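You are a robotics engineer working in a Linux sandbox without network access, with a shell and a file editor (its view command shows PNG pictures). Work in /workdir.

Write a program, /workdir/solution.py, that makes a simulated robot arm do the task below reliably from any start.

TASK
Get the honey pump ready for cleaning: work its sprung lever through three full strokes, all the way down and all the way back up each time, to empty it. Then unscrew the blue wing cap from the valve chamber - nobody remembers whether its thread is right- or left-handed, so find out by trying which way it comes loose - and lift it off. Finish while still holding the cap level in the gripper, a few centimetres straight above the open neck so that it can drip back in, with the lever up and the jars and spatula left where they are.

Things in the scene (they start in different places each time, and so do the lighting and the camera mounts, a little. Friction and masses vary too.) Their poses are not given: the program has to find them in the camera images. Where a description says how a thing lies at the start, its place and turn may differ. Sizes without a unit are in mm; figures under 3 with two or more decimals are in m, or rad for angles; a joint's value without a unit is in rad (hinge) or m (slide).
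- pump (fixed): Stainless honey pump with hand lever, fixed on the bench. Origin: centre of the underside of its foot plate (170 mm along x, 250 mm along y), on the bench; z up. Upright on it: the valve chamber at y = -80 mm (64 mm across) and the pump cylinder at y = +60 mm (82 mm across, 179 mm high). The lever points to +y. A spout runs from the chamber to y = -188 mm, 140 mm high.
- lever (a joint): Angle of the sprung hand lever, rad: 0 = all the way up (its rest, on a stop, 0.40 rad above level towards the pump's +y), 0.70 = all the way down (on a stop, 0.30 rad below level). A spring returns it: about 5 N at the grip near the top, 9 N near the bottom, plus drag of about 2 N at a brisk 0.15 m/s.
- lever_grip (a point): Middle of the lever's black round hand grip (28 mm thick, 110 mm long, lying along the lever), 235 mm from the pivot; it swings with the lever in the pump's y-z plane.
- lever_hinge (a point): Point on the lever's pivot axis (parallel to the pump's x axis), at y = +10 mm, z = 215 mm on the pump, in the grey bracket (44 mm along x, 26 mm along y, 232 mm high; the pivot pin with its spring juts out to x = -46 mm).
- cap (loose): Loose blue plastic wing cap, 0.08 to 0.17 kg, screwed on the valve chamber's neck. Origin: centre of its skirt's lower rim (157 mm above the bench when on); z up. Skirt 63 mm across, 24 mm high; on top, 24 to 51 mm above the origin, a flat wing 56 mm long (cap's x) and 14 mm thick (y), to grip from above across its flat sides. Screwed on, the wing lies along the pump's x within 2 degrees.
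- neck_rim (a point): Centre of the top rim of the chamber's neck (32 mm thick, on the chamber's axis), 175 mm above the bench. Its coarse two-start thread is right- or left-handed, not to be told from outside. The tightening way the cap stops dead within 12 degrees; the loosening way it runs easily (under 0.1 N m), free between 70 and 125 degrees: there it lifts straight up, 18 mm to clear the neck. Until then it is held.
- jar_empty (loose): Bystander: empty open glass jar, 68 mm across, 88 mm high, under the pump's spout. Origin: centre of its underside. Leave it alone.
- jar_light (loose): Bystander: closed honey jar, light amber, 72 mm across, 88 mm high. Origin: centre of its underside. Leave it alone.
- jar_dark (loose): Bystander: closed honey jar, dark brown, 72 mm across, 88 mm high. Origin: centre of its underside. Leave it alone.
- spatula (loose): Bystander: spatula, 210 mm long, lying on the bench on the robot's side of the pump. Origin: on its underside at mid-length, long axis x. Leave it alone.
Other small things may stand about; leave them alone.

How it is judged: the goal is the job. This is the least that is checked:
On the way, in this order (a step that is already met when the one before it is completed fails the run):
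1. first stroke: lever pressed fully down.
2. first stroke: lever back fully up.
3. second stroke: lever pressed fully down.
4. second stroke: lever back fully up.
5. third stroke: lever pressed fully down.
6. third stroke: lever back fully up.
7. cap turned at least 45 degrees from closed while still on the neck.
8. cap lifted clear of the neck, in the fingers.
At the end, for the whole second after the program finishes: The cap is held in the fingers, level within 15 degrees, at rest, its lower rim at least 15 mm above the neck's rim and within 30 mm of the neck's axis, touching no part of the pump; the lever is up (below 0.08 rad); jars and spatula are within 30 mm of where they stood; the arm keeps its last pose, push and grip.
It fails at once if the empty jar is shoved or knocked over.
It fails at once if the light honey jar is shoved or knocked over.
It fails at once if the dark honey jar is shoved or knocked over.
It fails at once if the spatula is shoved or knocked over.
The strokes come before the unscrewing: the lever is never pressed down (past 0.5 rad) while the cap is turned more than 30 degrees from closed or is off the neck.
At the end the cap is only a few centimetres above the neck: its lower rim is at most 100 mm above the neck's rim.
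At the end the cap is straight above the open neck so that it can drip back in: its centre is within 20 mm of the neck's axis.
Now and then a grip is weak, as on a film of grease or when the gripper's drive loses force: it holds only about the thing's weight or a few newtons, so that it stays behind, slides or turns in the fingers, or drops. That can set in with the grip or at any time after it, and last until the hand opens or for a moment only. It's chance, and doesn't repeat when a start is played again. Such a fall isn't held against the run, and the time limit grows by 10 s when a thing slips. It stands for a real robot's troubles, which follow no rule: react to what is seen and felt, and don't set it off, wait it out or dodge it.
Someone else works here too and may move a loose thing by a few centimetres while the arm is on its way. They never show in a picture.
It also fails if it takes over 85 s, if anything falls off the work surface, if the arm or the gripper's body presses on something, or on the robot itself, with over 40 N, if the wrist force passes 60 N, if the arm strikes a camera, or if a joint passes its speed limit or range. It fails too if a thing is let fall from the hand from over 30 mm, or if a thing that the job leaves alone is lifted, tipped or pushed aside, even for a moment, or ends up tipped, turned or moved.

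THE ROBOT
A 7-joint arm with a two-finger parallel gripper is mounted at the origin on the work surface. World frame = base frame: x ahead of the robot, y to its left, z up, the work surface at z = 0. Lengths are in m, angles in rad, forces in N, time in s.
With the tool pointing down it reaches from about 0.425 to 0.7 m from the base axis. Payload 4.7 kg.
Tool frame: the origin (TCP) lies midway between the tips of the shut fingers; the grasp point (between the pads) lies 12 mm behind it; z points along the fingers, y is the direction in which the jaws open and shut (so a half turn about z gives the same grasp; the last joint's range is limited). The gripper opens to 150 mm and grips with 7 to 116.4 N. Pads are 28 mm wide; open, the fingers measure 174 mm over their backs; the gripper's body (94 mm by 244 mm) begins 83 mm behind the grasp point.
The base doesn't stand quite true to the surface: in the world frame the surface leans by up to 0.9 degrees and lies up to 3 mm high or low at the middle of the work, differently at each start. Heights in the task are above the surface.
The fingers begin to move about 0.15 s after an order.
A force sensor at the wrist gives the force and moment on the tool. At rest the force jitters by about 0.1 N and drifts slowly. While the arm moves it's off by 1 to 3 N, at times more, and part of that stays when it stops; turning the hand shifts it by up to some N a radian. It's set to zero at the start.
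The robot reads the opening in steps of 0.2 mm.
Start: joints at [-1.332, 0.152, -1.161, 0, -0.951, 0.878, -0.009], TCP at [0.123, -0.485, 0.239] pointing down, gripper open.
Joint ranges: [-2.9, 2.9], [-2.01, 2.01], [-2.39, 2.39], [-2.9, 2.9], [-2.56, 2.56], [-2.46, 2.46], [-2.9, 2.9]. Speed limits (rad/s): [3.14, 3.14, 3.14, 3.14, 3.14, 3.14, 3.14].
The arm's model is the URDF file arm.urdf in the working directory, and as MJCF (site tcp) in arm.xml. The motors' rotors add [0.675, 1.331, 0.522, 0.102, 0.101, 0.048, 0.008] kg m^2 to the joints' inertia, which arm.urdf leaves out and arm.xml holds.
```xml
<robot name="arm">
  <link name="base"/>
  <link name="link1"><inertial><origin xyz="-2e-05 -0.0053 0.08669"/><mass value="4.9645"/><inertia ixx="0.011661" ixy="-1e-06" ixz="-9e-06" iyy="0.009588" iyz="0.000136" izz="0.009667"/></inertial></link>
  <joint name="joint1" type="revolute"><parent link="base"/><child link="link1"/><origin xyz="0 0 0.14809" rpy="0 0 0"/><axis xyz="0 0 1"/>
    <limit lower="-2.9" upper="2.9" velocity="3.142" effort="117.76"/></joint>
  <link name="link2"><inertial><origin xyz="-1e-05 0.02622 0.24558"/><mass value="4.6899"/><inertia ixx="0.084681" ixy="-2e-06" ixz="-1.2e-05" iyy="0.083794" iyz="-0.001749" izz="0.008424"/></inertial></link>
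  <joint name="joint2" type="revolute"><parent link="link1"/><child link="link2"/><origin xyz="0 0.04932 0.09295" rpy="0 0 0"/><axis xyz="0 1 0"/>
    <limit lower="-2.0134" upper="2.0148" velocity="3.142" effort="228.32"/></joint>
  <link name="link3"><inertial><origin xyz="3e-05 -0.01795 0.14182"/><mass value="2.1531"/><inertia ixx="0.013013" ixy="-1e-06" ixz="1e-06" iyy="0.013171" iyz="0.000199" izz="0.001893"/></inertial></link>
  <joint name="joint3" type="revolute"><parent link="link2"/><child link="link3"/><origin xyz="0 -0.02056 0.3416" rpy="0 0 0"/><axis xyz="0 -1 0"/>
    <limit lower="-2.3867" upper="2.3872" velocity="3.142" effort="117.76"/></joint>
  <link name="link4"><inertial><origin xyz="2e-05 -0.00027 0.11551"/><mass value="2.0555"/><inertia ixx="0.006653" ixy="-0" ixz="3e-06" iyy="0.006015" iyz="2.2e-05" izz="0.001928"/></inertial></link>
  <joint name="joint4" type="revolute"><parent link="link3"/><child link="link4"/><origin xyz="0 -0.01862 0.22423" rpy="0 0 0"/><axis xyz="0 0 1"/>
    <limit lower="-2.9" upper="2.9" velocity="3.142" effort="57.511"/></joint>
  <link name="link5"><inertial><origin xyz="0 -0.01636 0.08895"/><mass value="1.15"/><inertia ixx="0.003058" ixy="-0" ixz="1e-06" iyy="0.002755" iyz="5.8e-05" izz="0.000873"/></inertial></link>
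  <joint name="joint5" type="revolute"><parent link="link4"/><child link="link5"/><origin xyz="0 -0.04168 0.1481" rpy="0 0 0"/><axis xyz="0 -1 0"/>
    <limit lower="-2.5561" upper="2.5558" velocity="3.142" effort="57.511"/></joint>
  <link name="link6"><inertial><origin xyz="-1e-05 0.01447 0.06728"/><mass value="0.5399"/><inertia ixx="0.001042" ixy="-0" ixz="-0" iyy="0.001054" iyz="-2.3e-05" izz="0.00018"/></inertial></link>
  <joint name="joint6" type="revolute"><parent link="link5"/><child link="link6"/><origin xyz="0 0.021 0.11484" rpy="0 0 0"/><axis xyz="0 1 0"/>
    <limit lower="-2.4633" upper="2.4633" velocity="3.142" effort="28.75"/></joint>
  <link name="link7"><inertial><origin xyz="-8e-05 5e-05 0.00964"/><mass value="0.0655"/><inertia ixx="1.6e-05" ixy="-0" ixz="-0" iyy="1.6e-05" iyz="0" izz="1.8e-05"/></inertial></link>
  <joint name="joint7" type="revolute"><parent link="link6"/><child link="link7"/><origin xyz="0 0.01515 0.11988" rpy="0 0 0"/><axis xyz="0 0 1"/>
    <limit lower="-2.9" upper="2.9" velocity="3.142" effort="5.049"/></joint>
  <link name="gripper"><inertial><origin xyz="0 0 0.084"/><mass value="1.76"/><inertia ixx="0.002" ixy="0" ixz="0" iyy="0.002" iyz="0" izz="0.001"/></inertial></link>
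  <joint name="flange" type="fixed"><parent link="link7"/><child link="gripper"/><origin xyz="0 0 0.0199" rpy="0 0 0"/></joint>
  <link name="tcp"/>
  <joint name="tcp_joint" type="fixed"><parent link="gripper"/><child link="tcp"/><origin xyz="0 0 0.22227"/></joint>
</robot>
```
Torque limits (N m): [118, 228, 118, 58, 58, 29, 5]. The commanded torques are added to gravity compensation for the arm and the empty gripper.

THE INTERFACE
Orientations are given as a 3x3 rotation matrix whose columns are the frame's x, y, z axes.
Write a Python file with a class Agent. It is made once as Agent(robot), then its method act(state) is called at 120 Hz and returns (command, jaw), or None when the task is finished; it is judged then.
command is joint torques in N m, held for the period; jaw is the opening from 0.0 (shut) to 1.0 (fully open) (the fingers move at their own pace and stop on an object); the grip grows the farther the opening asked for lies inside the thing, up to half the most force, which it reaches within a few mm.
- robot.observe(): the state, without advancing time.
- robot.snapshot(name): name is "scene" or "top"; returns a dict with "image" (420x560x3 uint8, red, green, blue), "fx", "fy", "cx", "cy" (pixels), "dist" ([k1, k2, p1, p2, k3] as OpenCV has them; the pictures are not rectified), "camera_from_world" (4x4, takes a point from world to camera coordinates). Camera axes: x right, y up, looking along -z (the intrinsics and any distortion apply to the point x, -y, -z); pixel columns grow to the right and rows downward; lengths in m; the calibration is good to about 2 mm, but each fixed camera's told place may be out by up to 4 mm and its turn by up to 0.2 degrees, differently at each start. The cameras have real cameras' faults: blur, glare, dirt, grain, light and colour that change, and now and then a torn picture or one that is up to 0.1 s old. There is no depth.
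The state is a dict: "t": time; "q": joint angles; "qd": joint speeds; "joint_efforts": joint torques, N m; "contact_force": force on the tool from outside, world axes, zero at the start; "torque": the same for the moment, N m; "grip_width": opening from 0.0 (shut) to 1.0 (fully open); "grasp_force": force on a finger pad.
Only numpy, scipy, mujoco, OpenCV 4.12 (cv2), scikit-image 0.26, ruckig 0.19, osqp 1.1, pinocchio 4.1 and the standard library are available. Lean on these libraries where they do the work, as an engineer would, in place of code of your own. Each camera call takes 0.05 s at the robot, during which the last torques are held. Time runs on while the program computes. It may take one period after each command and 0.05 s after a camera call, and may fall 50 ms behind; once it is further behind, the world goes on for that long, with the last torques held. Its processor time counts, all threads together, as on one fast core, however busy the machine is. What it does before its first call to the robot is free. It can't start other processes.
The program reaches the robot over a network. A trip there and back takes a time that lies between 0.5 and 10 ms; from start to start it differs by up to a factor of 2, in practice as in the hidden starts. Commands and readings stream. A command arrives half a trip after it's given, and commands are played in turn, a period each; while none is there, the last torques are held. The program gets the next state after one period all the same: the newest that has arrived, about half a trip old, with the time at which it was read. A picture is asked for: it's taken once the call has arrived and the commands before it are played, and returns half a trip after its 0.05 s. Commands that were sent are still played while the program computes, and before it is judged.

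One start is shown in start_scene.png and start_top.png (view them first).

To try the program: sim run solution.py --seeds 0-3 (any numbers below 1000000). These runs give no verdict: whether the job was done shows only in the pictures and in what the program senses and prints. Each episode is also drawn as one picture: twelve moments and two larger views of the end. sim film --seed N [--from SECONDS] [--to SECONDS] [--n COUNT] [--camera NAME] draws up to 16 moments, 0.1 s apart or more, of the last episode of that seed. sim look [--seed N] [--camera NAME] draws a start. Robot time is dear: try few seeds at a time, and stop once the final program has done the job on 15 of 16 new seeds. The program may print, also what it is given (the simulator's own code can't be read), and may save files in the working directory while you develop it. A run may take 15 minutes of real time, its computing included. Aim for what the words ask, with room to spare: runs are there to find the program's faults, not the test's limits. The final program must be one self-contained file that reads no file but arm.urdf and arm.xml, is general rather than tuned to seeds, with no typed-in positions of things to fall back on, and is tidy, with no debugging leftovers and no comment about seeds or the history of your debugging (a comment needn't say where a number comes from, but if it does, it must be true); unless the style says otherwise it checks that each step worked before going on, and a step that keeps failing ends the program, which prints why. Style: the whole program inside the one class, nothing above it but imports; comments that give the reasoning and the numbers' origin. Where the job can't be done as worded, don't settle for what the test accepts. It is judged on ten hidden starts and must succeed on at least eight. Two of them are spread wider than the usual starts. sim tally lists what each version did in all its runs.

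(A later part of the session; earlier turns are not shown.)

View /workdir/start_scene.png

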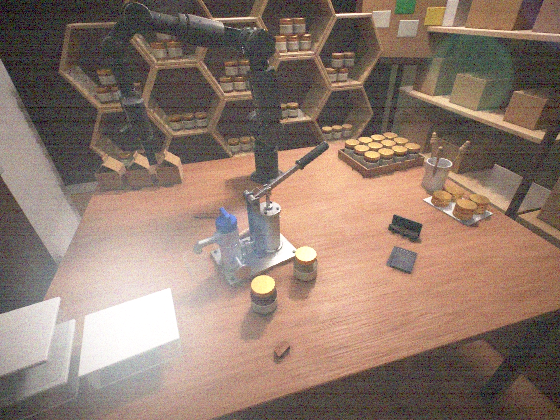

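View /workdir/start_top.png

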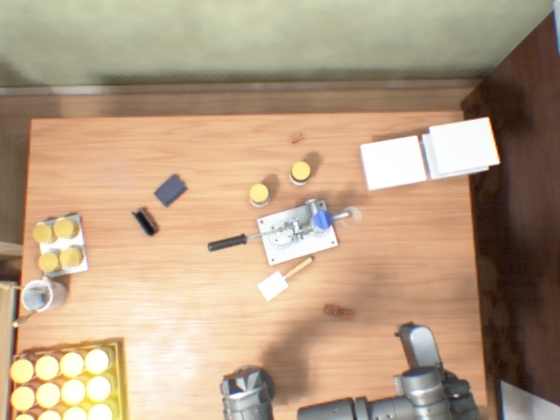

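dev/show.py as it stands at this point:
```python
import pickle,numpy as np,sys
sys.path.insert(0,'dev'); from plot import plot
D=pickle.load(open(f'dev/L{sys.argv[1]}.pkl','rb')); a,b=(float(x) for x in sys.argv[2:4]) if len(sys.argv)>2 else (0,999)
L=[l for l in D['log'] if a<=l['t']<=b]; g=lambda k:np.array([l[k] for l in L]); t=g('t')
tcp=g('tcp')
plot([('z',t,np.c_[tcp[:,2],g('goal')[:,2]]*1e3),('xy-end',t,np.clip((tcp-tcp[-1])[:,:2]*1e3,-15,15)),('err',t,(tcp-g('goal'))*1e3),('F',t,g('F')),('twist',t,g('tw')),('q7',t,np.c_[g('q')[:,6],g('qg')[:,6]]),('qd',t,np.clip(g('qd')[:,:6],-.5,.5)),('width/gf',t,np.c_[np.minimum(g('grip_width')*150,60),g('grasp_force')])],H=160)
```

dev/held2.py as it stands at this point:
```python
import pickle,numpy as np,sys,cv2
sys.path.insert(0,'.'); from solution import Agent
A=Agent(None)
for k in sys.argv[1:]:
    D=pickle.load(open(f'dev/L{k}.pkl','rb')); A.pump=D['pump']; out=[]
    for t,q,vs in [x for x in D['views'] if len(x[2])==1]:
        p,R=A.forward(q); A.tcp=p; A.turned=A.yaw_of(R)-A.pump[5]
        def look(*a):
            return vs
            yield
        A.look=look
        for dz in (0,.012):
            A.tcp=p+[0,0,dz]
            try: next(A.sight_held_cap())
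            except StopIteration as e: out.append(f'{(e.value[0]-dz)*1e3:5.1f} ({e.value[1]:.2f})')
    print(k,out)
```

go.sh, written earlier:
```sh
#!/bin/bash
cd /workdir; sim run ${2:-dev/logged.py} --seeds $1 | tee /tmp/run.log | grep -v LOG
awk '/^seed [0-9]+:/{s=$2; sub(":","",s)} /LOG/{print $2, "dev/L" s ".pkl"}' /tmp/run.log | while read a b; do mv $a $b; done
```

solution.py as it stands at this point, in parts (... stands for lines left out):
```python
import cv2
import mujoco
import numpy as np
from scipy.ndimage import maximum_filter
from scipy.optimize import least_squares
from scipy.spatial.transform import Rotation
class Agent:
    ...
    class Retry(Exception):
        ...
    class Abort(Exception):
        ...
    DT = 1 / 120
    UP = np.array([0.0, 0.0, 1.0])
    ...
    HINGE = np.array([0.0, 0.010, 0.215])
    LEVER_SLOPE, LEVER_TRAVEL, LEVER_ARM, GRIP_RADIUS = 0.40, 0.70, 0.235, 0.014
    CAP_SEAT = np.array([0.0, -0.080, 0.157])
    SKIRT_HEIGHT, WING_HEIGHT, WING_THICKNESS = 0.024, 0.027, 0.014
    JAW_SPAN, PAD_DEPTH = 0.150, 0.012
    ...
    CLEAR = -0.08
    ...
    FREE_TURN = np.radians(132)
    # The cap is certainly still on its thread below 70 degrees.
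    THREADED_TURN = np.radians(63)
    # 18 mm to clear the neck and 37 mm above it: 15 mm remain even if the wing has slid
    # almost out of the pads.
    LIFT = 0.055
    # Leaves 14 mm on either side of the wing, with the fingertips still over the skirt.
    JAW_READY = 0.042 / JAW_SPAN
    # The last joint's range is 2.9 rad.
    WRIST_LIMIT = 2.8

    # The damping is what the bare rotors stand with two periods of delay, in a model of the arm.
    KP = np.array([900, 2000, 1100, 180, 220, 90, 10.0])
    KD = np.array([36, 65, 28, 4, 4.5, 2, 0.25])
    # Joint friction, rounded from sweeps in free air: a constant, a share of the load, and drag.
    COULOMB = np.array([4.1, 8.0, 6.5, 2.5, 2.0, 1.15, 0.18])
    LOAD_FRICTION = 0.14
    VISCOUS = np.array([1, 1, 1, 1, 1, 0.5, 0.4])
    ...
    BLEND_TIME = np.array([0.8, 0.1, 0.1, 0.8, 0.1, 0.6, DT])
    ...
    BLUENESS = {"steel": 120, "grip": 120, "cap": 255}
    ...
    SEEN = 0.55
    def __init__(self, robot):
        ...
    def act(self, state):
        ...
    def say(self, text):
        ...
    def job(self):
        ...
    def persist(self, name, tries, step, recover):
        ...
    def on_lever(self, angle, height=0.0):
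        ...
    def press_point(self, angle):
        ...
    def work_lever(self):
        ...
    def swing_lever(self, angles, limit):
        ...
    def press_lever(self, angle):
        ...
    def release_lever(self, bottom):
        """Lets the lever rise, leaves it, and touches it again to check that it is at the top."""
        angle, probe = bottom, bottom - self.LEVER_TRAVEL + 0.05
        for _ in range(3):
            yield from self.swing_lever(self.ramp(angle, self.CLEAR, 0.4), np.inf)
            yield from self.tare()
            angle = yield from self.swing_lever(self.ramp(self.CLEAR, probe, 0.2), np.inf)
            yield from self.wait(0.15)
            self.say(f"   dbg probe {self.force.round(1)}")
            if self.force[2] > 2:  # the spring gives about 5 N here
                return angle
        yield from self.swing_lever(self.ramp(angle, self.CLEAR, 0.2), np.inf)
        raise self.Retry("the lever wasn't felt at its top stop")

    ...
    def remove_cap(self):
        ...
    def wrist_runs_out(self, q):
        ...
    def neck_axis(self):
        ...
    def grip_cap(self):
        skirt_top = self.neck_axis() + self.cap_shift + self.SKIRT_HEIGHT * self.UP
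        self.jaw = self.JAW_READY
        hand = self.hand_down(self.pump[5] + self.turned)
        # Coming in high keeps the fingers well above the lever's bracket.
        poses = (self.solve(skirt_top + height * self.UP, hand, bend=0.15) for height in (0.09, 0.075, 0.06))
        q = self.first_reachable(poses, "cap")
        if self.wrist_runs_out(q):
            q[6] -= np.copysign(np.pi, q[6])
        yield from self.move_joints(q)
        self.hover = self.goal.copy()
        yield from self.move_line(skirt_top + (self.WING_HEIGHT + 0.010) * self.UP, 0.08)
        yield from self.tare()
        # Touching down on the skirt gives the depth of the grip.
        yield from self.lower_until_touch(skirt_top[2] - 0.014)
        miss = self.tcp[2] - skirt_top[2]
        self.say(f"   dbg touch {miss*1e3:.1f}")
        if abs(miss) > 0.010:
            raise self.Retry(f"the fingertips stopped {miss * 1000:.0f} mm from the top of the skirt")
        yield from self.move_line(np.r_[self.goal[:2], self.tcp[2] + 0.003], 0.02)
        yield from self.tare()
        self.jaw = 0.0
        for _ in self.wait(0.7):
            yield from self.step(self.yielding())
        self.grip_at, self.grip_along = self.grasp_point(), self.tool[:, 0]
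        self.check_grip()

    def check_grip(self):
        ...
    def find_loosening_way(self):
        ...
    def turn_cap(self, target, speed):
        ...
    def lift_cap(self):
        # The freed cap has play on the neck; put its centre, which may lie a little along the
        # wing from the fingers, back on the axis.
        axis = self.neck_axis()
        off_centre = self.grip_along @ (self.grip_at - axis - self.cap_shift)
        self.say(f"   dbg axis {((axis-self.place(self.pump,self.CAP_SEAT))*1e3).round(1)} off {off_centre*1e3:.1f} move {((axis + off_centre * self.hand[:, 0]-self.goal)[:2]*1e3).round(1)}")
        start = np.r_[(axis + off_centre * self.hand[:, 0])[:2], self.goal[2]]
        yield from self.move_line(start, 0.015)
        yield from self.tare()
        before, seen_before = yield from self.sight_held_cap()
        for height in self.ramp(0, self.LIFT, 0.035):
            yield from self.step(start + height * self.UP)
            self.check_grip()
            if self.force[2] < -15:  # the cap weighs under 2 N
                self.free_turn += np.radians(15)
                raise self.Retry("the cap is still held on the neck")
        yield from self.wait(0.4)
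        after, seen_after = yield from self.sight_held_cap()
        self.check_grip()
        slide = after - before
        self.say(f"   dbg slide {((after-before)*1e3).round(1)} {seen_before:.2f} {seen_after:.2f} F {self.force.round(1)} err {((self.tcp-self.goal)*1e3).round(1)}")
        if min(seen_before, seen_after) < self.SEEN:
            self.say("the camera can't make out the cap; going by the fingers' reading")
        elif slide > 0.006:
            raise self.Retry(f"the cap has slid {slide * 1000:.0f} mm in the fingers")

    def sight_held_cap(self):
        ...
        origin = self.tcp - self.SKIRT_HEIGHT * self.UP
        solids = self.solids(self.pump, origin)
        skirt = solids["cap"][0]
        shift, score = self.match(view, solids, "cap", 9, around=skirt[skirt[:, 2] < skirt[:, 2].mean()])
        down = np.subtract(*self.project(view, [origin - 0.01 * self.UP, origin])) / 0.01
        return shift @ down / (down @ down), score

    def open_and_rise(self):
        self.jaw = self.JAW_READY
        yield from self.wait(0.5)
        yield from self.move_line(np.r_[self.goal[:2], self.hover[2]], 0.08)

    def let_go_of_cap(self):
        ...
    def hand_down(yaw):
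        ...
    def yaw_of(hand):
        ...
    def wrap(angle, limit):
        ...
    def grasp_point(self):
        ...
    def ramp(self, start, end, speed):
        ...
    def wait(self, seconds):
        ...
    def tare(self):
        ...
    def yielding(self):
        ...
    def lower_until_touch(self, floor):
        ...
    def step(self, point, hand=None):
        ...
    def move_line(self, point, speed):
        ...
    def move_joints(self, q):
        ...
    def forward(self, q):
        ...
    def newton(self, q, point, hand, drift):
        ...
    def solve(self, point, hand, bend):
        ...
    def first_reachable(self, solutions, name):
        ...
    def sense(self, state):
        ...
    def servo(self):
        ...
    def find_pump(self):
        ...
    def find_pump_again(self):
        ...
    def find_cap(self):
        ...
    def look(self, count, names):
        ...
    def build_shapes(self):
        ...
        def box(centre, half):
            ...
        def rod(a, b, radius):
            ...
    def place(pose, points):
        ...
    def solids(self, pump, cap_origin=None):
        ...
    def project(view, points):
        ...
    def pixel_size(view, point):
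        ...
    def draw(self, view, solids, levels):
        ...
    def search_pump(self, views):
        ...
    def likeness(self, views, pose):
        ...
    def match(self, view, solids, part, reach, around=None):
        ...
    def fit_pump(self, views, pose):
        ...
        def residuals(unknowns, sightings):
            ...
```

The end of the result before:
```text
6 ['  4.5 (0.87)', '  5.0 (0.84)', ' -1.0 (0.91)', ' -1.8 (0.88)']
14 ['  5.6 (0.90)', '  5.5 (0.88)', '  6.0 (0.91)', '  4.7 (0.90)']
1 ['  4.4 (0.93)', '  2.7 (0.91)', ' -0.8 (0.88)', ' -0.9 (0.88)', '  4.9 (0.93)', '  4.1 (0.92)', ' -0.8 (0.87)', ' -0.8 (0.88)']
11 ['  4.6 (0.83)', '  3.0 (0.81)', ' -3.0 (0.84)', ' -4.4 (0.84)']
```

```bash
cd /workdir; cat > dev/held3.py <<'E'
import pickle,numpy as np,sys,cv2
sys.path.insert(0,'.'); from solution import Agent
A=Agent(None)
for mode in ('ratio','lin','gam'):
  for k in sys.argv[1:]:
    D=pickle.load(open(f'dev/L{k}.pkl','rb')); A.pump=D['pump']; out=[]
    for t,q,vs in [x for x in D['views'] if len(x[2])==1]:
        p,R=A.forward(q); A.tcp=p; A.turned=A.yaw_of(R)-A.pump[5]
        im=vs[0]['image'].astype(np.float32)
        if mode=='gam': im=(im/255)**2.2
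        r,g,b=cv2.split(cv2.GaussianBlur(im,(0,0),.7))
        if mode!='ratio': vs[0]['blue']=b-np.maximum(r,g)
        def look(*a):
            return vs
            yield
        A.look=look
        for dz in (0,.012):
            A.tcp=p+[0,0,dz]
            try: next(A.sight_held_cap())
            except StopIteration as e: out.append(f'{(e.value[0]-dz)*1e3:5.1f} ({e.value[1]:.2f})')
    print(mode,k,out)
E
python dev/held3.py 6 14 1 11
```

```text
ratio 6 ['  4.5 (0.87)', '  5.0 (0.84)', ' -1.0 (0.91)', ' -1.8 (0.88)']
ratio 14 ['  5.6 (0.90)', '  5.5 (0.88)', '  6.0 (0.91)', '  4.7 (0.90)']
ratio 1 ['  4.4 (0.93)', '  2.7 (0.91)', ' -0.8 (0.88)', ' -0.9 (0.88)', '  4.9 (0.93)', '  4.1 (0.92)', ' -0.8 (0.87)', ' -0.8 (0.88)']
ratio 11 ['  4.6 (0.83)', '  3.0 (0.81)', ' -3.0 (0.84)', ' -4.4 (0.84)']
lin 6 ['  6.8 (0.89)', '  6.7 (0.85)', ' -0.2 (0.94)', ' -1.4 (0.89)']
lin 14 ['  4.9 (0.91)', '  4.8 (0.89)', '  4.4 (0.93)', '  3.9 (0.90)']
lin 1 ['  4.4 (0.92)', '  2.7 (0.91)', '  0.1 (0.82)', '  0.0 (0.83)', '  4.9 (0.92)', '  4.6 (0.92)', '  0.1 (0.82)', '  0.0 (0.83)']
lin 11 ['  4.6 (0.93)', '  2.5 (0.91)', ' -3.0 (0.95)', ' -3.9 (0.94)']
gam 6 ['  7.6 (0.86)', '  7.1 (0.83)', '  0.3 (0.95)', ' -1.0 (0.89)']
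gam 14 ['  3.6 (0.87)', '  4.1 (0.86)', '  3.7 (0.90)', '  3.2 (0.87)']
gam 1 ['  4.4 (0.83)', '  2.7 (0.82)', '  0.5 (0.73)', '  0.5 (0.74)', '  4.4 (0.83)', '  5.0 (0.84)', '  0.1 (0.73)', '  0.5 (0.74)']
gam 11 ['  5.5 (0.90)', '  2.0 (0.87)', ' -2.6 (0.96)', ' -3.5 (0.95)']
```

```bash
cd /workdir; cat > dev/held.py <<'E'
import pickle,numpy as np,sys,cv2
sys.path.insert(0,'.'); from solution import Agent
A=Agent(None); rows=[]
for k in sys.argv[1:]:
    D=pickle.load(open(f'dev/L{k}.pkl','rb')); r=[]; A.pump=D['pump']
    for t,q,vs in [x for x in D['views'] if len(x[2])==1][:2]:
        v=vs[0]; p,R=A.forward(q); A.turned=A.yaw_of(R)-A.pump[5]; u,w=A.project(v,p-[0,0,.02])[0].astype(int); win=np.s_[w-20:w+30,u-25:u+25]
        im=cv2.resize(v['image'][win][...,::-1],None,fx=7,fy=7,interpolation=cv2.INTER_CUBIC)
        S=A.solids(A.pump,p-[0,0,.024])
        for P in S['cap']+S['steel'][1:3]: cv2.polylines(im,[cv2.convexHull(((A.project(v,P)-[u-25,w-20]+.5)*7).astype(np.int32))],True,(0,255,0),1)
        r.append(im); print(k,t,p,R[:,2])
    rows.append(np.hstack(r))
cv2.imwrite('/tmp/f.png',np.vstack([np.hstack(rows[i:i+2]) for i in range(0,len(rows),2)]))
E
python dev/held.py 6 14 1 11
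```

View /tmp/f.png

```text
6 35.3917 [ 0.65115893 -0.2420546   0.18628933] [ 0.00220575  0.00155318 -0.99999636]
6 37.6417 [ 0.64927556 -0.24060099  0.24065509] [-0.00429756  0.00383824 -0.9999834 ]
14 45.7583 [ 0.64224407 -0.26207832  0.18656658] [-7.68130284e-04  1.14617702e-03 -9.99999048e-01]
14 48.0083 [ 0.641226   -0.26070773  0.24062211] [-0.00362616  0.00256961 -0.99999012]
1 37.25 [ 0.45381266 -0.06823569  0.186393  ] [ 6.78799958e-03 -7.54268395e-04 -9.99976677e-01]
1 39.5083 [ 0.45005981 -0.06896222  0.24067591] [-2.76983550e-03  2.94773341e-04 -9.99996121e-01]
11 36.575 [ 0.52815398 -0.22777985  0.18484713] [ 4.85790641e-03 -5.32477857e-04 -9.99988059e-01]
11 38.8333 [ 0.52688151 -0.22792148  0.2369427 ] [-2.82557462e-04  1.55441808e-03 -9.99998752e-01]
```

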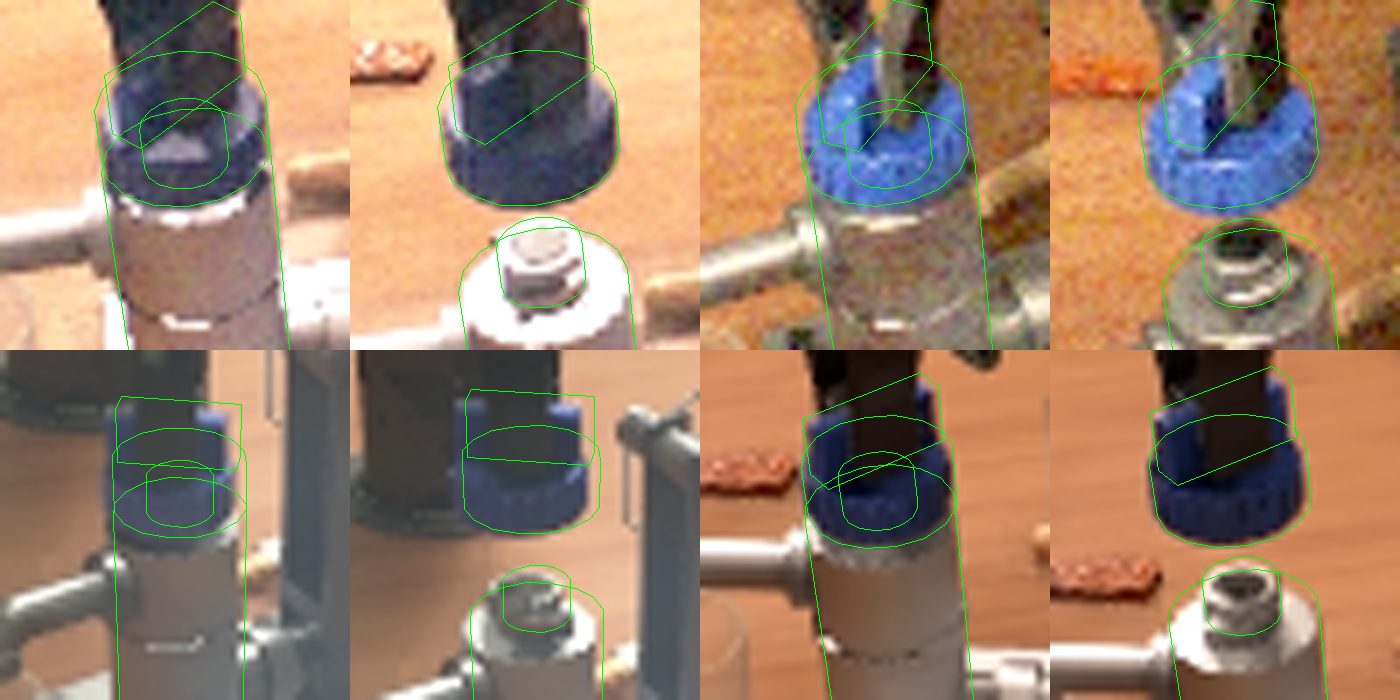

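```bash
cd /workdir; python - <<'E'
s=open('solution.py').read()
a=s.index('        before, seen_before = yield'); b=s.index('        for height in self.ramp(0, self.LIFT')
s=s[:a]+s[b:]
a=s.index('        after, seen_after = yield'); b=s.index('    def open_and_rise')
s=s[:a]+'''        slide, score = yield from self.sight_held_cap()
        self.check_grip()
        self.say(f"   dbg slide {slide*1e3:.1f} {score:.2f} F {self.force.round(1)} err {((self.tcp-self.goal)*1e3).round(1)}")
        if score < self.SEEN:
            self.say("the camera can't make out the cap; going by the fingers' reading")
        elif slide > 0.008:  # two pixels
            raise self.Retry(f"the cap has slid {slide * 1000:.0f} mm in the fingers")

    def sight_held_cap(self):
        """How far below its place in the fingers the cap is seen (m), and how clearly.
        Only the scene camera can see under the hand, and only the skirt's lower rim is unhidden."""
        view, = yield from self.look(3, ["scene"])
        origin = self.tcp - (self.SKIRT_HEIGHT + self.TIP_GAP) * self.UP
        solids = self.solids(self.pump, origin)
        skirt = solids["cap"][0]
        shift, score = self.match(view, solids, "cap", 9, around=skirt[skirt[:, 2] < skirt[:, 2].mean()])
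        first_shift, first_score = self.seated_cap[0]
        if first_score > self.SEEN:
            shift = shift - first_shift  # the camera's own error
        down = np.subtract(*self.project(view, [origin - 0.01 * self.UP, origin])) / 0.01
        return shift @ down / (down @ down), score

'''+s[b:]
s=s.replace("self.tcp[2] + 0.003], 0.02)","self.tcp[2] + self.TIP_GAP], 0.02)")
s=s.replace('''    # The last joint's range is 2.9 rad.
''','''    # The fingertips grip this far above the skirt, so that they don't rub on it.
    TIP_GAP = 0.003
    # The last joint's range is 2.9 rad.
''')
s=s.replace('''            self.say(f"   dbg probe {self.force.round(1)}")
            if self.force[2] > 2:  # the spring gives about 5 N here
''','''            normal = self.place(self.pump, self.on_lever(0, 1.0)) - self.place(self.pump, self.on_lever(0))
            self.say(f"   dbg probe {self.force @ normal:.1f}")
            if self.force @ normal > 1.8:  # about half of what the spring gives here
''')
open('solution.py','w').write(s)
E
dev/go.sh 20-27 | grep -v -E "stroke|drawn"
```

```text
seed 20: ran (39.03 s, 0.67 s of it while the program computed)
  peaks (forces smoothed over 0.04 s; joint_speed as a share of its limit): {'wrist_N': 19.42, 'joint_speed': 0.42}
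  printed:
      0.6 s     dbg [[0.85, 0.96], [0.73, 0.86], [0.96, 0.96]]
      0.6 s  pump at x 0.586, y -0.168, turned 1.5 degrees
     12.3 s     dbg probe 3.7
     18.5 s     dbg probe 4.0
     24.7 s     dbg probe 3.8
     29.3 s     dbg touch 2.0
     31.9 s  the thread is right-handed
     34.6 s     dbg axis [2.7 3.8 0. ] off 2.2 move [1.6 2.9]
     37.6 s     dbg slide -1.5 0.86 F [ 2.9 -1.8 -2.6] err [ 0.1 -2.4  0.4]
     37.6 s  done: the cap is held above the neck
seed 21: ran (39.33 s, 0.45 s of it while the program computed)
  peaks (forces smoothed over 0.04 s; joint_speed as a share of its limit): {'wrist_N': 19.66, 'joint_speed': 0.41}
  printed:
      0.6 s     dbg [[0.76, 0.93], [0.81, 0.89], [0.96, 0.97]]
      0.6 s  pump at x 0.496, y -0.136, turned -14.2 degrees
     12.3 s     dbg probe 3.8
     18.6 s     dbg probe 4.1
     25.0 s     dbg probe 3.9
     29.7 s     dbg touch 3.3
     32.3 s  the thread is right-handed
     35.0 s     dbg axis [-0.  -1.4  0. ] off -1.6 move [0.1 0.2]
     37.9 s     dbg slide -2.1 0.95 F [2.4 0.8 1.4] err [ 0.5 -0.9  1.5]
     37.9 s  done: the cap is held above the neck
seed 22: ran (49.05 s, 0.71 s of it while the program computed)
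  peaks (forces smoothed over 0.04 s; joint_speed as a share of its limit): {'wrist_N': 19.67, 'joint_speed': 0.54}
  printed:
      0.6 s     dbg [[0.81, 0.93], [0.43, 0.87], [0.97, 0.97]]
      0.6 s  pump at x 0.509, y -0.231, turned 5.5 degrees
     12.3 s     dbg probe 3.8
     18.9 s     dbg probe 3.9
     25.3 s     dbg probe 4.0
     30.1 s     dbg touch 0.3
     32.7 s  the thread is right-handed
     32.7 s  the wrist would run out of travel; gripping again, half a turn round
     40.5 s     dbg touch 0.3
     44.6 s     dbg axis [ 1.3 -0.4  0. ] off -0.5 move [ 1.4 -0.1]
     47.6 s     dbg slide -4.4 0.91 F [ 1.6  0.7 -1.8] err [-0.1 -0.1  0.6]
     47.6 s  done: the cap is held above the neck
seed 23: ran (40.56 s, 0.47 s of it while the program computed)
  peaks (forces smoothed over 0.04 s; joint_speed as a share of its limit): {'wrist_N': 19.14, 'joint_speed': 0.42}
  printed:
      0.6 s     dbg [[0.8, 0.89], [0.57, 0.9], [0.91, 0.96]]
      0.6 s  pump at x 0.473, y -0.054, turned -13.1 degrees
     12.5 s     dbg probe 3.9
     18.8 s     dbg probe 4.0
     25.1 s     dbg probe 4.1
     30.0 s     dbg touch 2.5
     33.5 s  the thread is left-handed
     36.1 s     dbg axis [ 0.7 -0.2  0. ] off -1.0 move [-0.8  2.9]
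     39.1 s     dbg slide -1.8 0.92 F [-0.3 -0.6  0.3] err [0.5 0.2 0.8]
     39.1 s  done: the cap is held above the neck
seed 24: ran (50.82 s, 0.72 s of it while the program computed)
  peaks (forces smoothed over 0.04 s; joint_speed as a share of its limit): {'wrist_N': 19.93, 'joint_speed': 0.41}
  printed:
      0.6 s     dbg [[0.79, 0.95], [0.59, 0.85], [0.95, 0.97]]
      0.6 s  pump at x 0.447, y -0.161, turned 0.8 degrees
     12.6 s     dbg probe 3.9
     19.0 s     dbg probe 4.2
     25.4 s     dbg probe 4.1
     30.3 s     dbg touch -0.6
     33.7 s  the thread is left-handed
     34.9 s  taking the cap off: the grip failed: 13.9 mm, 18 N
     38.9 s     dbg cap [0.4 0. ] 0.94 0.95
     38.9 s     dbg cap [ 0.  -0.1] 0.97 0.97
     38.9 s     dbg cap shift [0.4 0.6 0.2]
     43.3 s     dbg touch -0.4
     46.4 s     dbg axis [ 3.5 -2.8  0. ] off -0.6 move [-0.8 -1.1]
     49.4 s     dbg slide -7.4 0.93 F [ 0.1  0.6 -0.2] err [0.6 0.5 1.8]
     49.4 s  done: the cap is held above the neck
seed 25: ran (39.75 s, 0.69 s of it while the program computed)
  peaks (forces smoothed over 0.04 s; joint_speed as a share of its limit): {'wrist_N': 19.53, 'joint_speed': 0.42}
  printed:
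      0.6 s     dbg [[0.79, 0.96], [0.55, 0.86], [0.97, 0.97]]
      0.6 s  pump at x 0.451, y -0.160, turned -4.6 degrees
     12.2 s     dbg probe 3.6
     18.4 s     dbg probe 3.9
     24.5 s     dbg probe 3.5
     29.2 s     dbg touch 3.2
     32.7 s  the thread is left-handed
     35.4 s     dbg axis [1.2 0.  0. ] off -0.3 move [ 1.  -0.2]
     38.3 s     dbg slide -4.2 0.93 F [-0.5 -0.3 -0.9] err [ 0.1 -0.2  0.9]
     38.3 s  done: the cap is held above the neck
seed 26: ran (49.24 s, 0.71 s of it while the program computed)
  peaks (forces smoothed over 0.04 s; joint_speed as a share of its limit): {'wrist_N': 19.13, 'joint_speed': 0.54}
  printed:
      0.6 s     dbg [[0.81, 0.95], [0.8, 0.93], [0.94, 0.97]]
      0.6 s  pump at x 0.586, y -0.199, turned 7.4 degrees
     12.6 s     dbg probe 4.0
     19.1 s     dbg probe 3.8
     25.6 s     dbg probe 3.5
     30.3 s     dbg touch 0.5
     32.9 s  the thread is right-handed
     32.9 s  the wrist would run out of travel; gripping again, half a turn round
     40.7 s     dbg touch 0.5
     44.8 s     dbg axis [ 3.4 -0.7  0. ] off -1.2 move [ 2.1 -0.4]
     47.8 s     dbg slide -9.1 0.81 F [-0.6  2.4 -1.3] err [-2.4  1.   0. ]
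     47.8 s  done: the cap is held above the neck
seed 27: ran (39.83 s, 0.71 s of it while the program computed)
  peaks (forces smoothed over 0.04 s; joint_speed as a share of its limit): {'wrist_N': 18.99, 'joint_speed': 0.42}
  printed:
      0.6 s     dbg [[0.82, 0.97], [0.56, 0.92], [0.97, 0.96]]
      0.6 s  pump at x 0.458, y -0.123, turned -5.5 degrees
     12.3 s     dbg probe 3.7
     18.4 s     dbg probe 3.6
     24.5 s     dbg probe 3.8
     29.3 s     dbg touch 1.1
     32.7 s  the thread is left-handed
     35.4 s     dbg axis [-0.3  1.2  0. ] off -2.2 move [-1.1  2.4]
     38.4 s     dbg slide -1.1 0.93 F [ 1.6  1.1 -1. ] err [2.  1.1 0.5]
     38.4 s  done: the cap is held above the neck
8 run
```

```bash
cd /workdir; python dev/show.py 24 30 37; cat > dev/held2.py <<'E'
import pickle,numpy as np,sys,cv2
sys.path.insert(0,'.'); from solution import Agent
A=Agent(None); res=[]
for k in sys.argv[1:]:
    D=pickle.load(open(f'dev/L{k}.pkl','rb')); A.pump=D['pump']; out=[]
    A.turned=0; first=[A.match(v,A.solids(A.pump),'cap',4) for v in D['views'][0][2]]
    t,q,vs=[x for x in D['views'] if len(x[2])==1][-1]
    p,R=A.forward(q); A.tcp=p; A.turned=A.yaw_of(R)-A.pump[5]
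    def look(*a):
        return vs
        yield
    A.look=look
    for sc in (first,[(0,0)]):
      for lv in (120,60):
        A.seated_cap=sc; A.BLUENESS={"steel":lv,"grip":lv,"cap":255}
        try: next(A.sight_held_cap())
        except StopIteration as e: out.append(e.value[0]*1e3)
    A.BLUENESS={"steel":120,"grip":120,"cap":255}
    res.append(out); print(k,np.round(out,1),first[0][0].round(2))
print(np.mean(res,0),np.std(res,0))
E
python dev/held2.py 6 14 1 11 20 21 22 23 24 25 26 27
```

View /tmp/p.png

```text
6 [-6.1 -6.9 -3.8 -4.6] [0.06 0.69]
14 [1.4 1.  2.8 2.4] [-0.06  0.44]
1 [-6.4 -6.8 -3.5 -3.9] [-1.06  0.81]
11 [-10.9 -11.3  -6.5  -6.9] [-0.19  1.31]
20 [-1.5 -2.3 -1.9 -2.8] [ 0.31 -0.19]
21 [-2.1 -2.6 -6.4 -6.9] [-1.06 -1.06]
22 [-4.8 -5.7 -4.2 -5. ] [0.69 0.06]
23 [-2.2 -2.2 -2.9 -2.9] [ 0.06 -0.19]
24 [-7.4 -7.8 -2.6 -3.1] [-0.81  1.44]
25 [-4.2 -4.2 -2.3 -2.3] [-0.31  0.56]
26 [-9.1 -9.5 -1.7 -2.1] [0.81 2.19]
27 [-1.1 -1.6  1.6  1.2] [1.06 0.69]
[-4.53655384 -4.99432637 -2.62483422 -3.08260675] [3.44793587 3.47024554 2.62646119 2.6683019 ]
```

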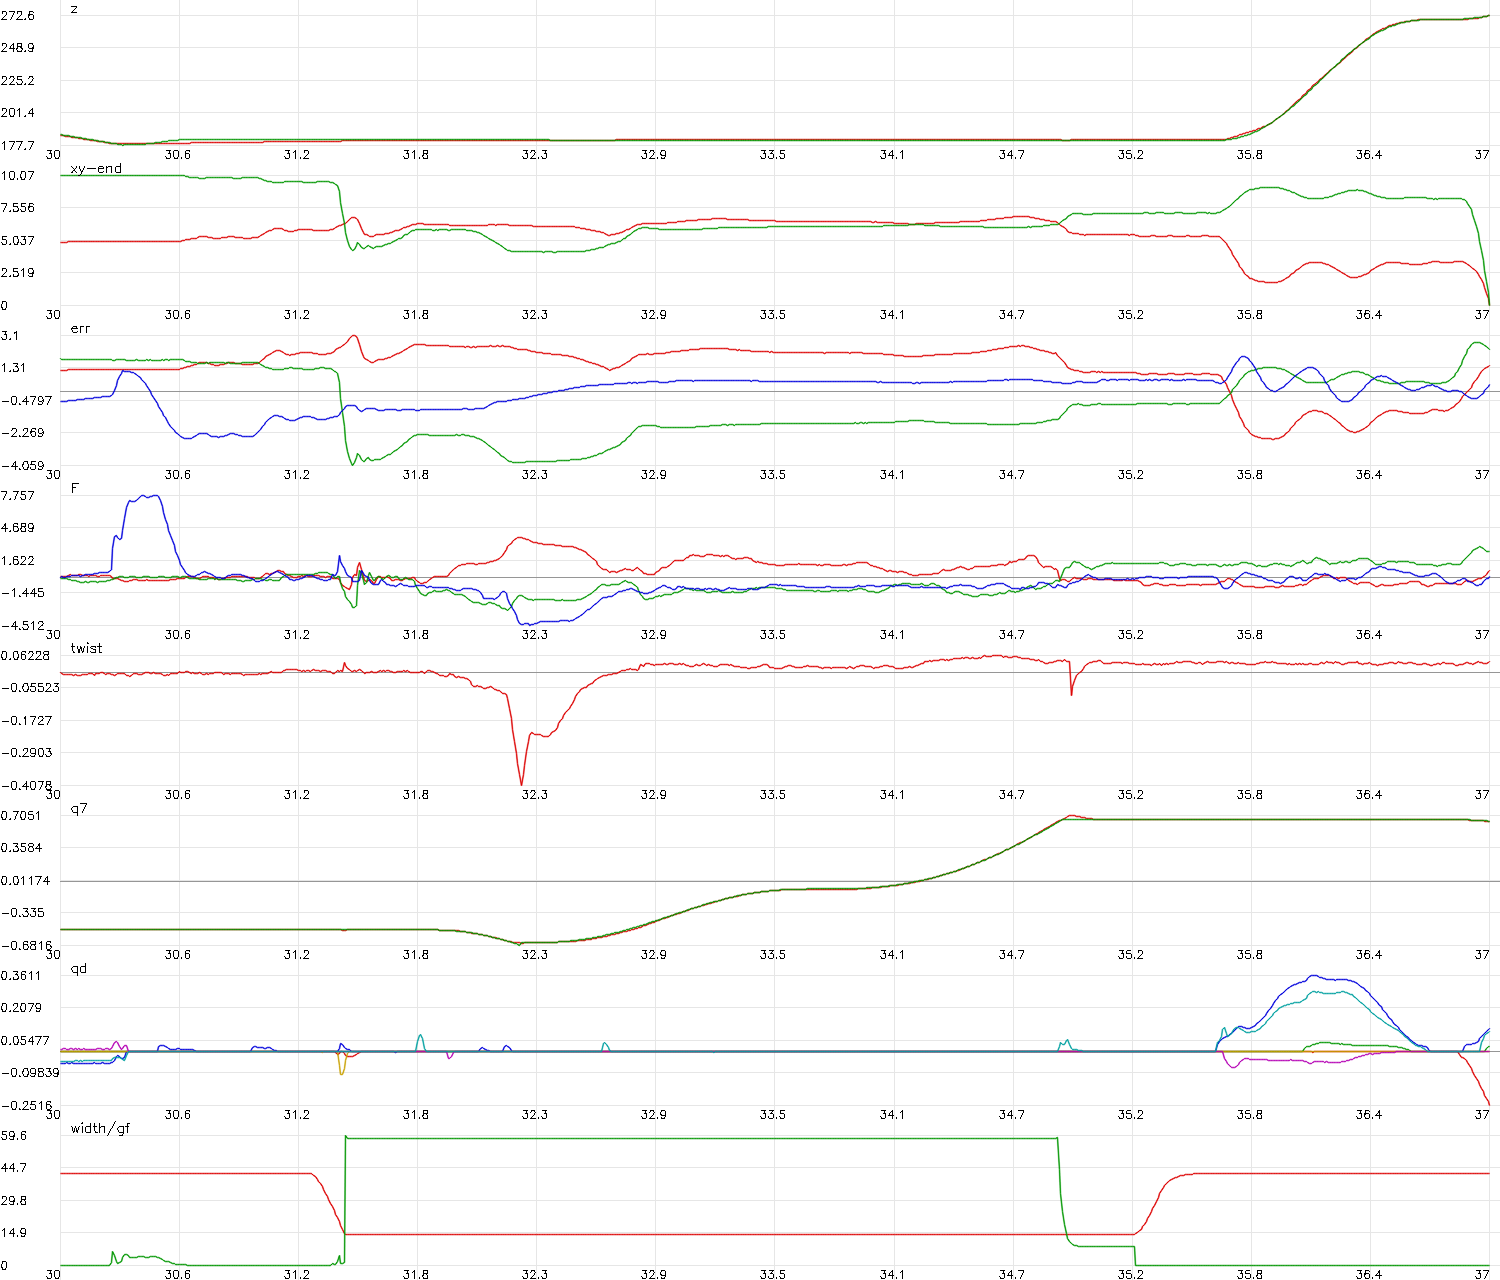

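```bash
cd /workdir; python - <<'E'
s=open('solution.py').read()
s=s.replace('''        first_shift, first_score = self.seated_cap[0]
        if first_score > self.SEEN:
            shift = shift - first_shift  # the camera's own error
''','')
s=s.replace("elif slide > 0.008:  # two pixels","elif slide > 0.006:  # two pixels; a sound grip reads -7 to +3 mm")
open('solution.py','w').write(s)
E
cat > dev/inject.py <<'E'
import numpy as np
n2={}; exec(open('/workdir/dev/logged.py').read(),n2)
MODE=open('/workdir/dev/mode').read().split()
class Agent(n2['Agent']):
    """mode: lift height (mm) at which the grip lets go, for how long (s; 99 = until the hand opens), whether the readings hide it"""
    lifting=False; t0=None; over=False
    def work_lever(s):
        s.jaw=.3; yield
    def lift_cap(s):
        s.z0=s.tcp[2]; s.lifting=True
        yield from super().lift_cap()
    def act(s,st):
        h,dur,hide=float(MODE[0])/1e3,float(MODE[1]),int(MODE[2])
        if s.lifting and s.t0 is None and s.tcp[2]-s.z0>=h: s.t0=st['t']; print('INJECT',s.t0)
        on=s.t0 is not None and not s.over
        if on and (st['t']>s.t0+dur+.45 or s.jaw>0): s.over=True
        if on and hide and abs(st['grip_width']*150-14)<2: st=dict(st,grasp_force=55.)
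        out=super().act(st)
        if out is not None and on and st['t']<s.t0+dur and s.jaw==0: out=(out[0],.0146/.15)
        return out
E
run(){ echo "== $2"; echo $2 > dev/mode; dev/go.sh $1 dev/inject.py | grep -v -E "dbg \[|pump at|printed|^[0-9]+ run"; }
run 20 "50 0.3 1"; run 21 "25 0.3 1"; run 23 "0 1.5 1";  run 25 "45 0.3 0"
```

```text
== 50 0.3 1
seed 20: ran (59.43 s, 0.64 s of it while the program computed)
  peaks (forces smoothed over 0.04 s; joint_speed as a share of its limit): {'wrist_N': 9.7, 'joint_speed': 0.54}
      6.6 s     dbg touch 1.9
      9.2 s  the thread is right-handed
     11.8 s     dbg axis [1.4 2.2 0. ] off 2.3 move [-0.1  1.5]
    INJECT 13.775
     14.8 s  taking the cap off: the grip failed: 0.4 mm, 0 N
     19.4 s     dbg cap [0.6 7.1] 0.70 0.96
     19.4 s     dbg cap [-0.2  1.4] 0.72 0.96
     19.4 s     dbg cap shift [-4.6  0.9  0. ]
     24.3 s     dbg touch -9.3
     25.8 s  taking the cap off: the grip failed: 30.1 mm, 58 N
     30.1 s     dbg cap [0.6 7.2] 0.70 0.96
     30.1 s     dbg cap [-0.1  1. ] 0.71 0.96
     30.1 s     dbg cap shift [-3.3  0.5  0. ]
     35.0 s     dbg touch -9.3
     36.5 s  taking the cap off: the grip failed: 30.1 mm, 58 N
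     40.8 s     dbg cap [0.6 7.2] 0.70 0.96
     40.8 s     dbg cap [-0.1  1.6] 0.71 0.96
     40.8 s     dbg cap shift [-5.4  0.5  0. ]
     45.8 s     dbg touch -9.3
     47.2 s  taking the cap off: the grip failed: 30.1 mm, 58 N
     51.5 s     dbg cap [0.6 7.1] 0.70 0.96
     51.5 s     dbg cap [-0.1  1. ] 0.71 0.96
     51.5 s     dbg cap shift [-3.3  0.5  0. ]
     56.5 s     dbg touch -9.5
     57.9 s  taking the cap off: the grip failed: 30.1 mm, 58 N
     57.9 s  giving up: taking the cap off failed 5 times
seed 20 drawn, picture: /workdir/pics/film_32_20.png
== 25 0.3 1
seed 21: ran (19.5 s, 0.62 s of it while the program computed)
  peaks (forces smoothed over 0.04 s; joint_speed as a share of its limit): {'wrist_N': 6.95, 'joint_speed': 0.53}
      6.6 s     dbg touch 3.3
      9.2 s  the thread is right-handed
     11.9 s     dbg axis [-0.  -0.8  0. ] off -1.4 move [0.8 0.7]
    INJECT 13.3
     13.8 s  taking the cap off: the grip failed: 11.0 mm, 0 N
     18.1 s     dbg cap [ 0.8 11.2] 0.76 0.96
     18.1 s     dbg cap [-0.1 -0.8] 0.72 0.97
     18.1 s     dbg cap shift [  5.6  -3.5 -37.5]
     18.1 s  giving up: the cap is no longer on the neck
seed 21 drawn, picture: /workdir/pics/film_33_21.png
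== 0 1.5 1
seed 23: ran (29.52 s, 0.42 s of it while the program computed)
  peaks (forces smoothed over 0.04 s; joint_speed as a share of its limit): {'wrist_N': 7.2, 'joint_speed': 0.52}
      6.6 s     dbg touch 2.5
     10.1 s  the thread is left-handed
     12.7 s     dbg axis [0.8 0.5 0. ] off -0.4 move [-0.1  3.4]
    INJECT 12.75
     14.4 s  taking the cap off: the grip failed: 11.0 mm, 0 N
     18.7 s     dbg cap [0.1 0.1] 0.92 0.91
     18.7 s     dbg cap [ 0.1 -0.2] 0.95 0.96
     18.7 s     dbg cap shift [ 0.9 -0.1  0.1]
     23.4 s     dbg touch 2.4
     25.2 s     dbg axis [0.8 0.5 0. ] off -1.8 move [0.6 1.1]
     28.1 s     dbg slide -4.3 0.91 F [ 0.  -0.5 -0.4] err [0.6 0.3 1.2]
     28.1 s  done: the cap is held above the neck
seed 23 drawn, picture: /workdir/pics/film_34_23.png
== 45 0.3 0
seed 25: ran (22.38 s, 0.58 s of it while the program computed)
  peaks (forces smoothed over 0.04 s; joint_speed as a share of its limit): {'wrist_N': 6.82, 'joint_speed': 0.51}
      6.4 s     dbg touch 3.2
      9.9 s  the thread is left-handed
     12.6 s     dbg axis [ 1.1 -0.1  0. ] off -0.2 move [ 1.  -0.2]
    INJECT 14.35
     14.5 s  taking the cap off: the grip failed: 13.9 mm, 17 N
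     21.0 s     dbg cap [1.  9.8] 0.75 0.97
     21.0 s     dbg cap [-0.1 -0.5] 0.71 0.97
     21.0 s     dbg cap shift [60.6 -1.8 -0. ]
     21.0 s  giving up: the cap is no longer on the neck
seed 25 drawn, picture: /workdir/pics/film_35_25.png
```

```bash
cd /workdir; cat > dev/fell.py <<'E'
import pickle,numpy as np,sys,cv2
sys.path.insert(0,'.'); from solution import Agent
A=Agent(None); rows=[]
for k in sys.argv[1:]:
    D=pickle.load(open(f'dev/L{k}.pkl','rb')); r=[]; A.pump=D['pump']; p=A.place(A.pump,A.CAP_SEAT)
    two=[x for x in D['views'] if len(x[2])==2]
    for t,q,vs in two[:2]:
      for v in vs:
        u,w=A.project(v,p)[0].astype(int); win=np.s_[w-35:w+35,u-35:u+35]
        r.append(cv2.resize(v['image'][win][...,::-1],None,fx=5,fy=5,interpolation=cv2.INTER_CUBIC))
    rows.append(np.hstack(r))
cv2.imwrite('/tmp/f.png',np.vstack(rows))
E
python dev/fell.py 20 21 25; python dev/show.py 21 12 16
```

View /tmp/f.png

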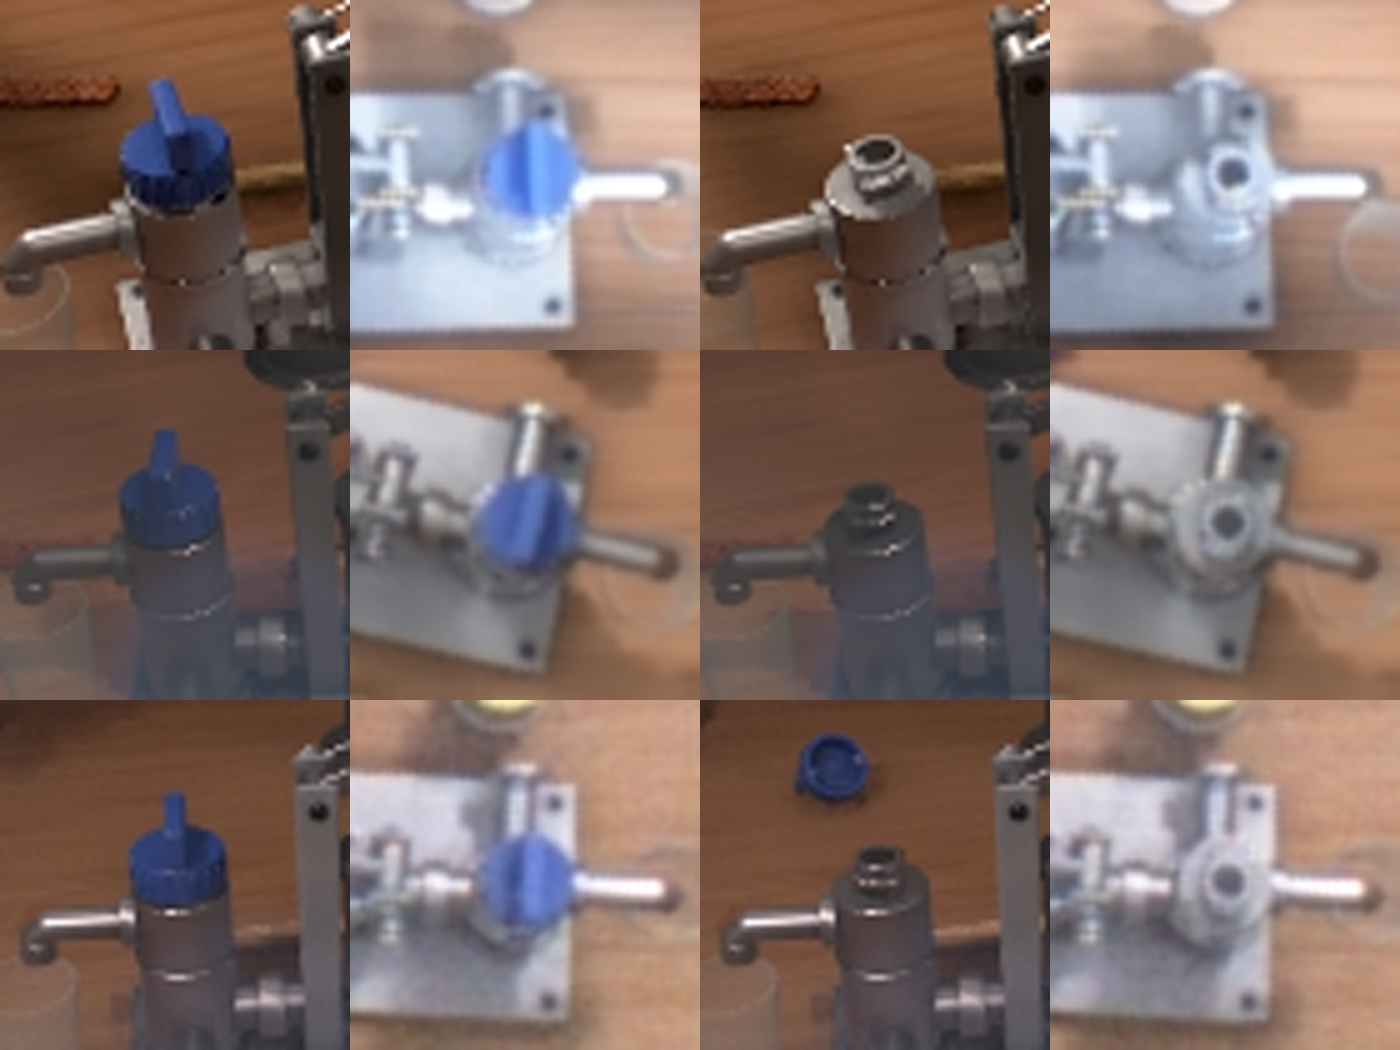

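```bash
cd /workdir; sim film --seed 21 --from 13.3 --to 14.8 --n 16; sim film --seed 25 --from 14.4 --to 15.9 --n 16;  sim film --seed 20 --from 13.8 --to 15.3 --n 16; python -c "
import cv2,glob
for f in sorted(glob.glob('pics/part*')): print(f,cv2.imread(f).shape)"
```

```text
picture: /workdir/pics/part_1_21.png
picture: /workdir/pics/part_2_25.png
picture: /workdir/pics/part_3_20.png
pics/part_0_2.png (900, 1200, 3)
pics/part_1_21.png (900, 1200, 3)
pics/part_2_25.png (900, 1200, 3)
pics/part_3_20.png (900, 1200, 3)
```

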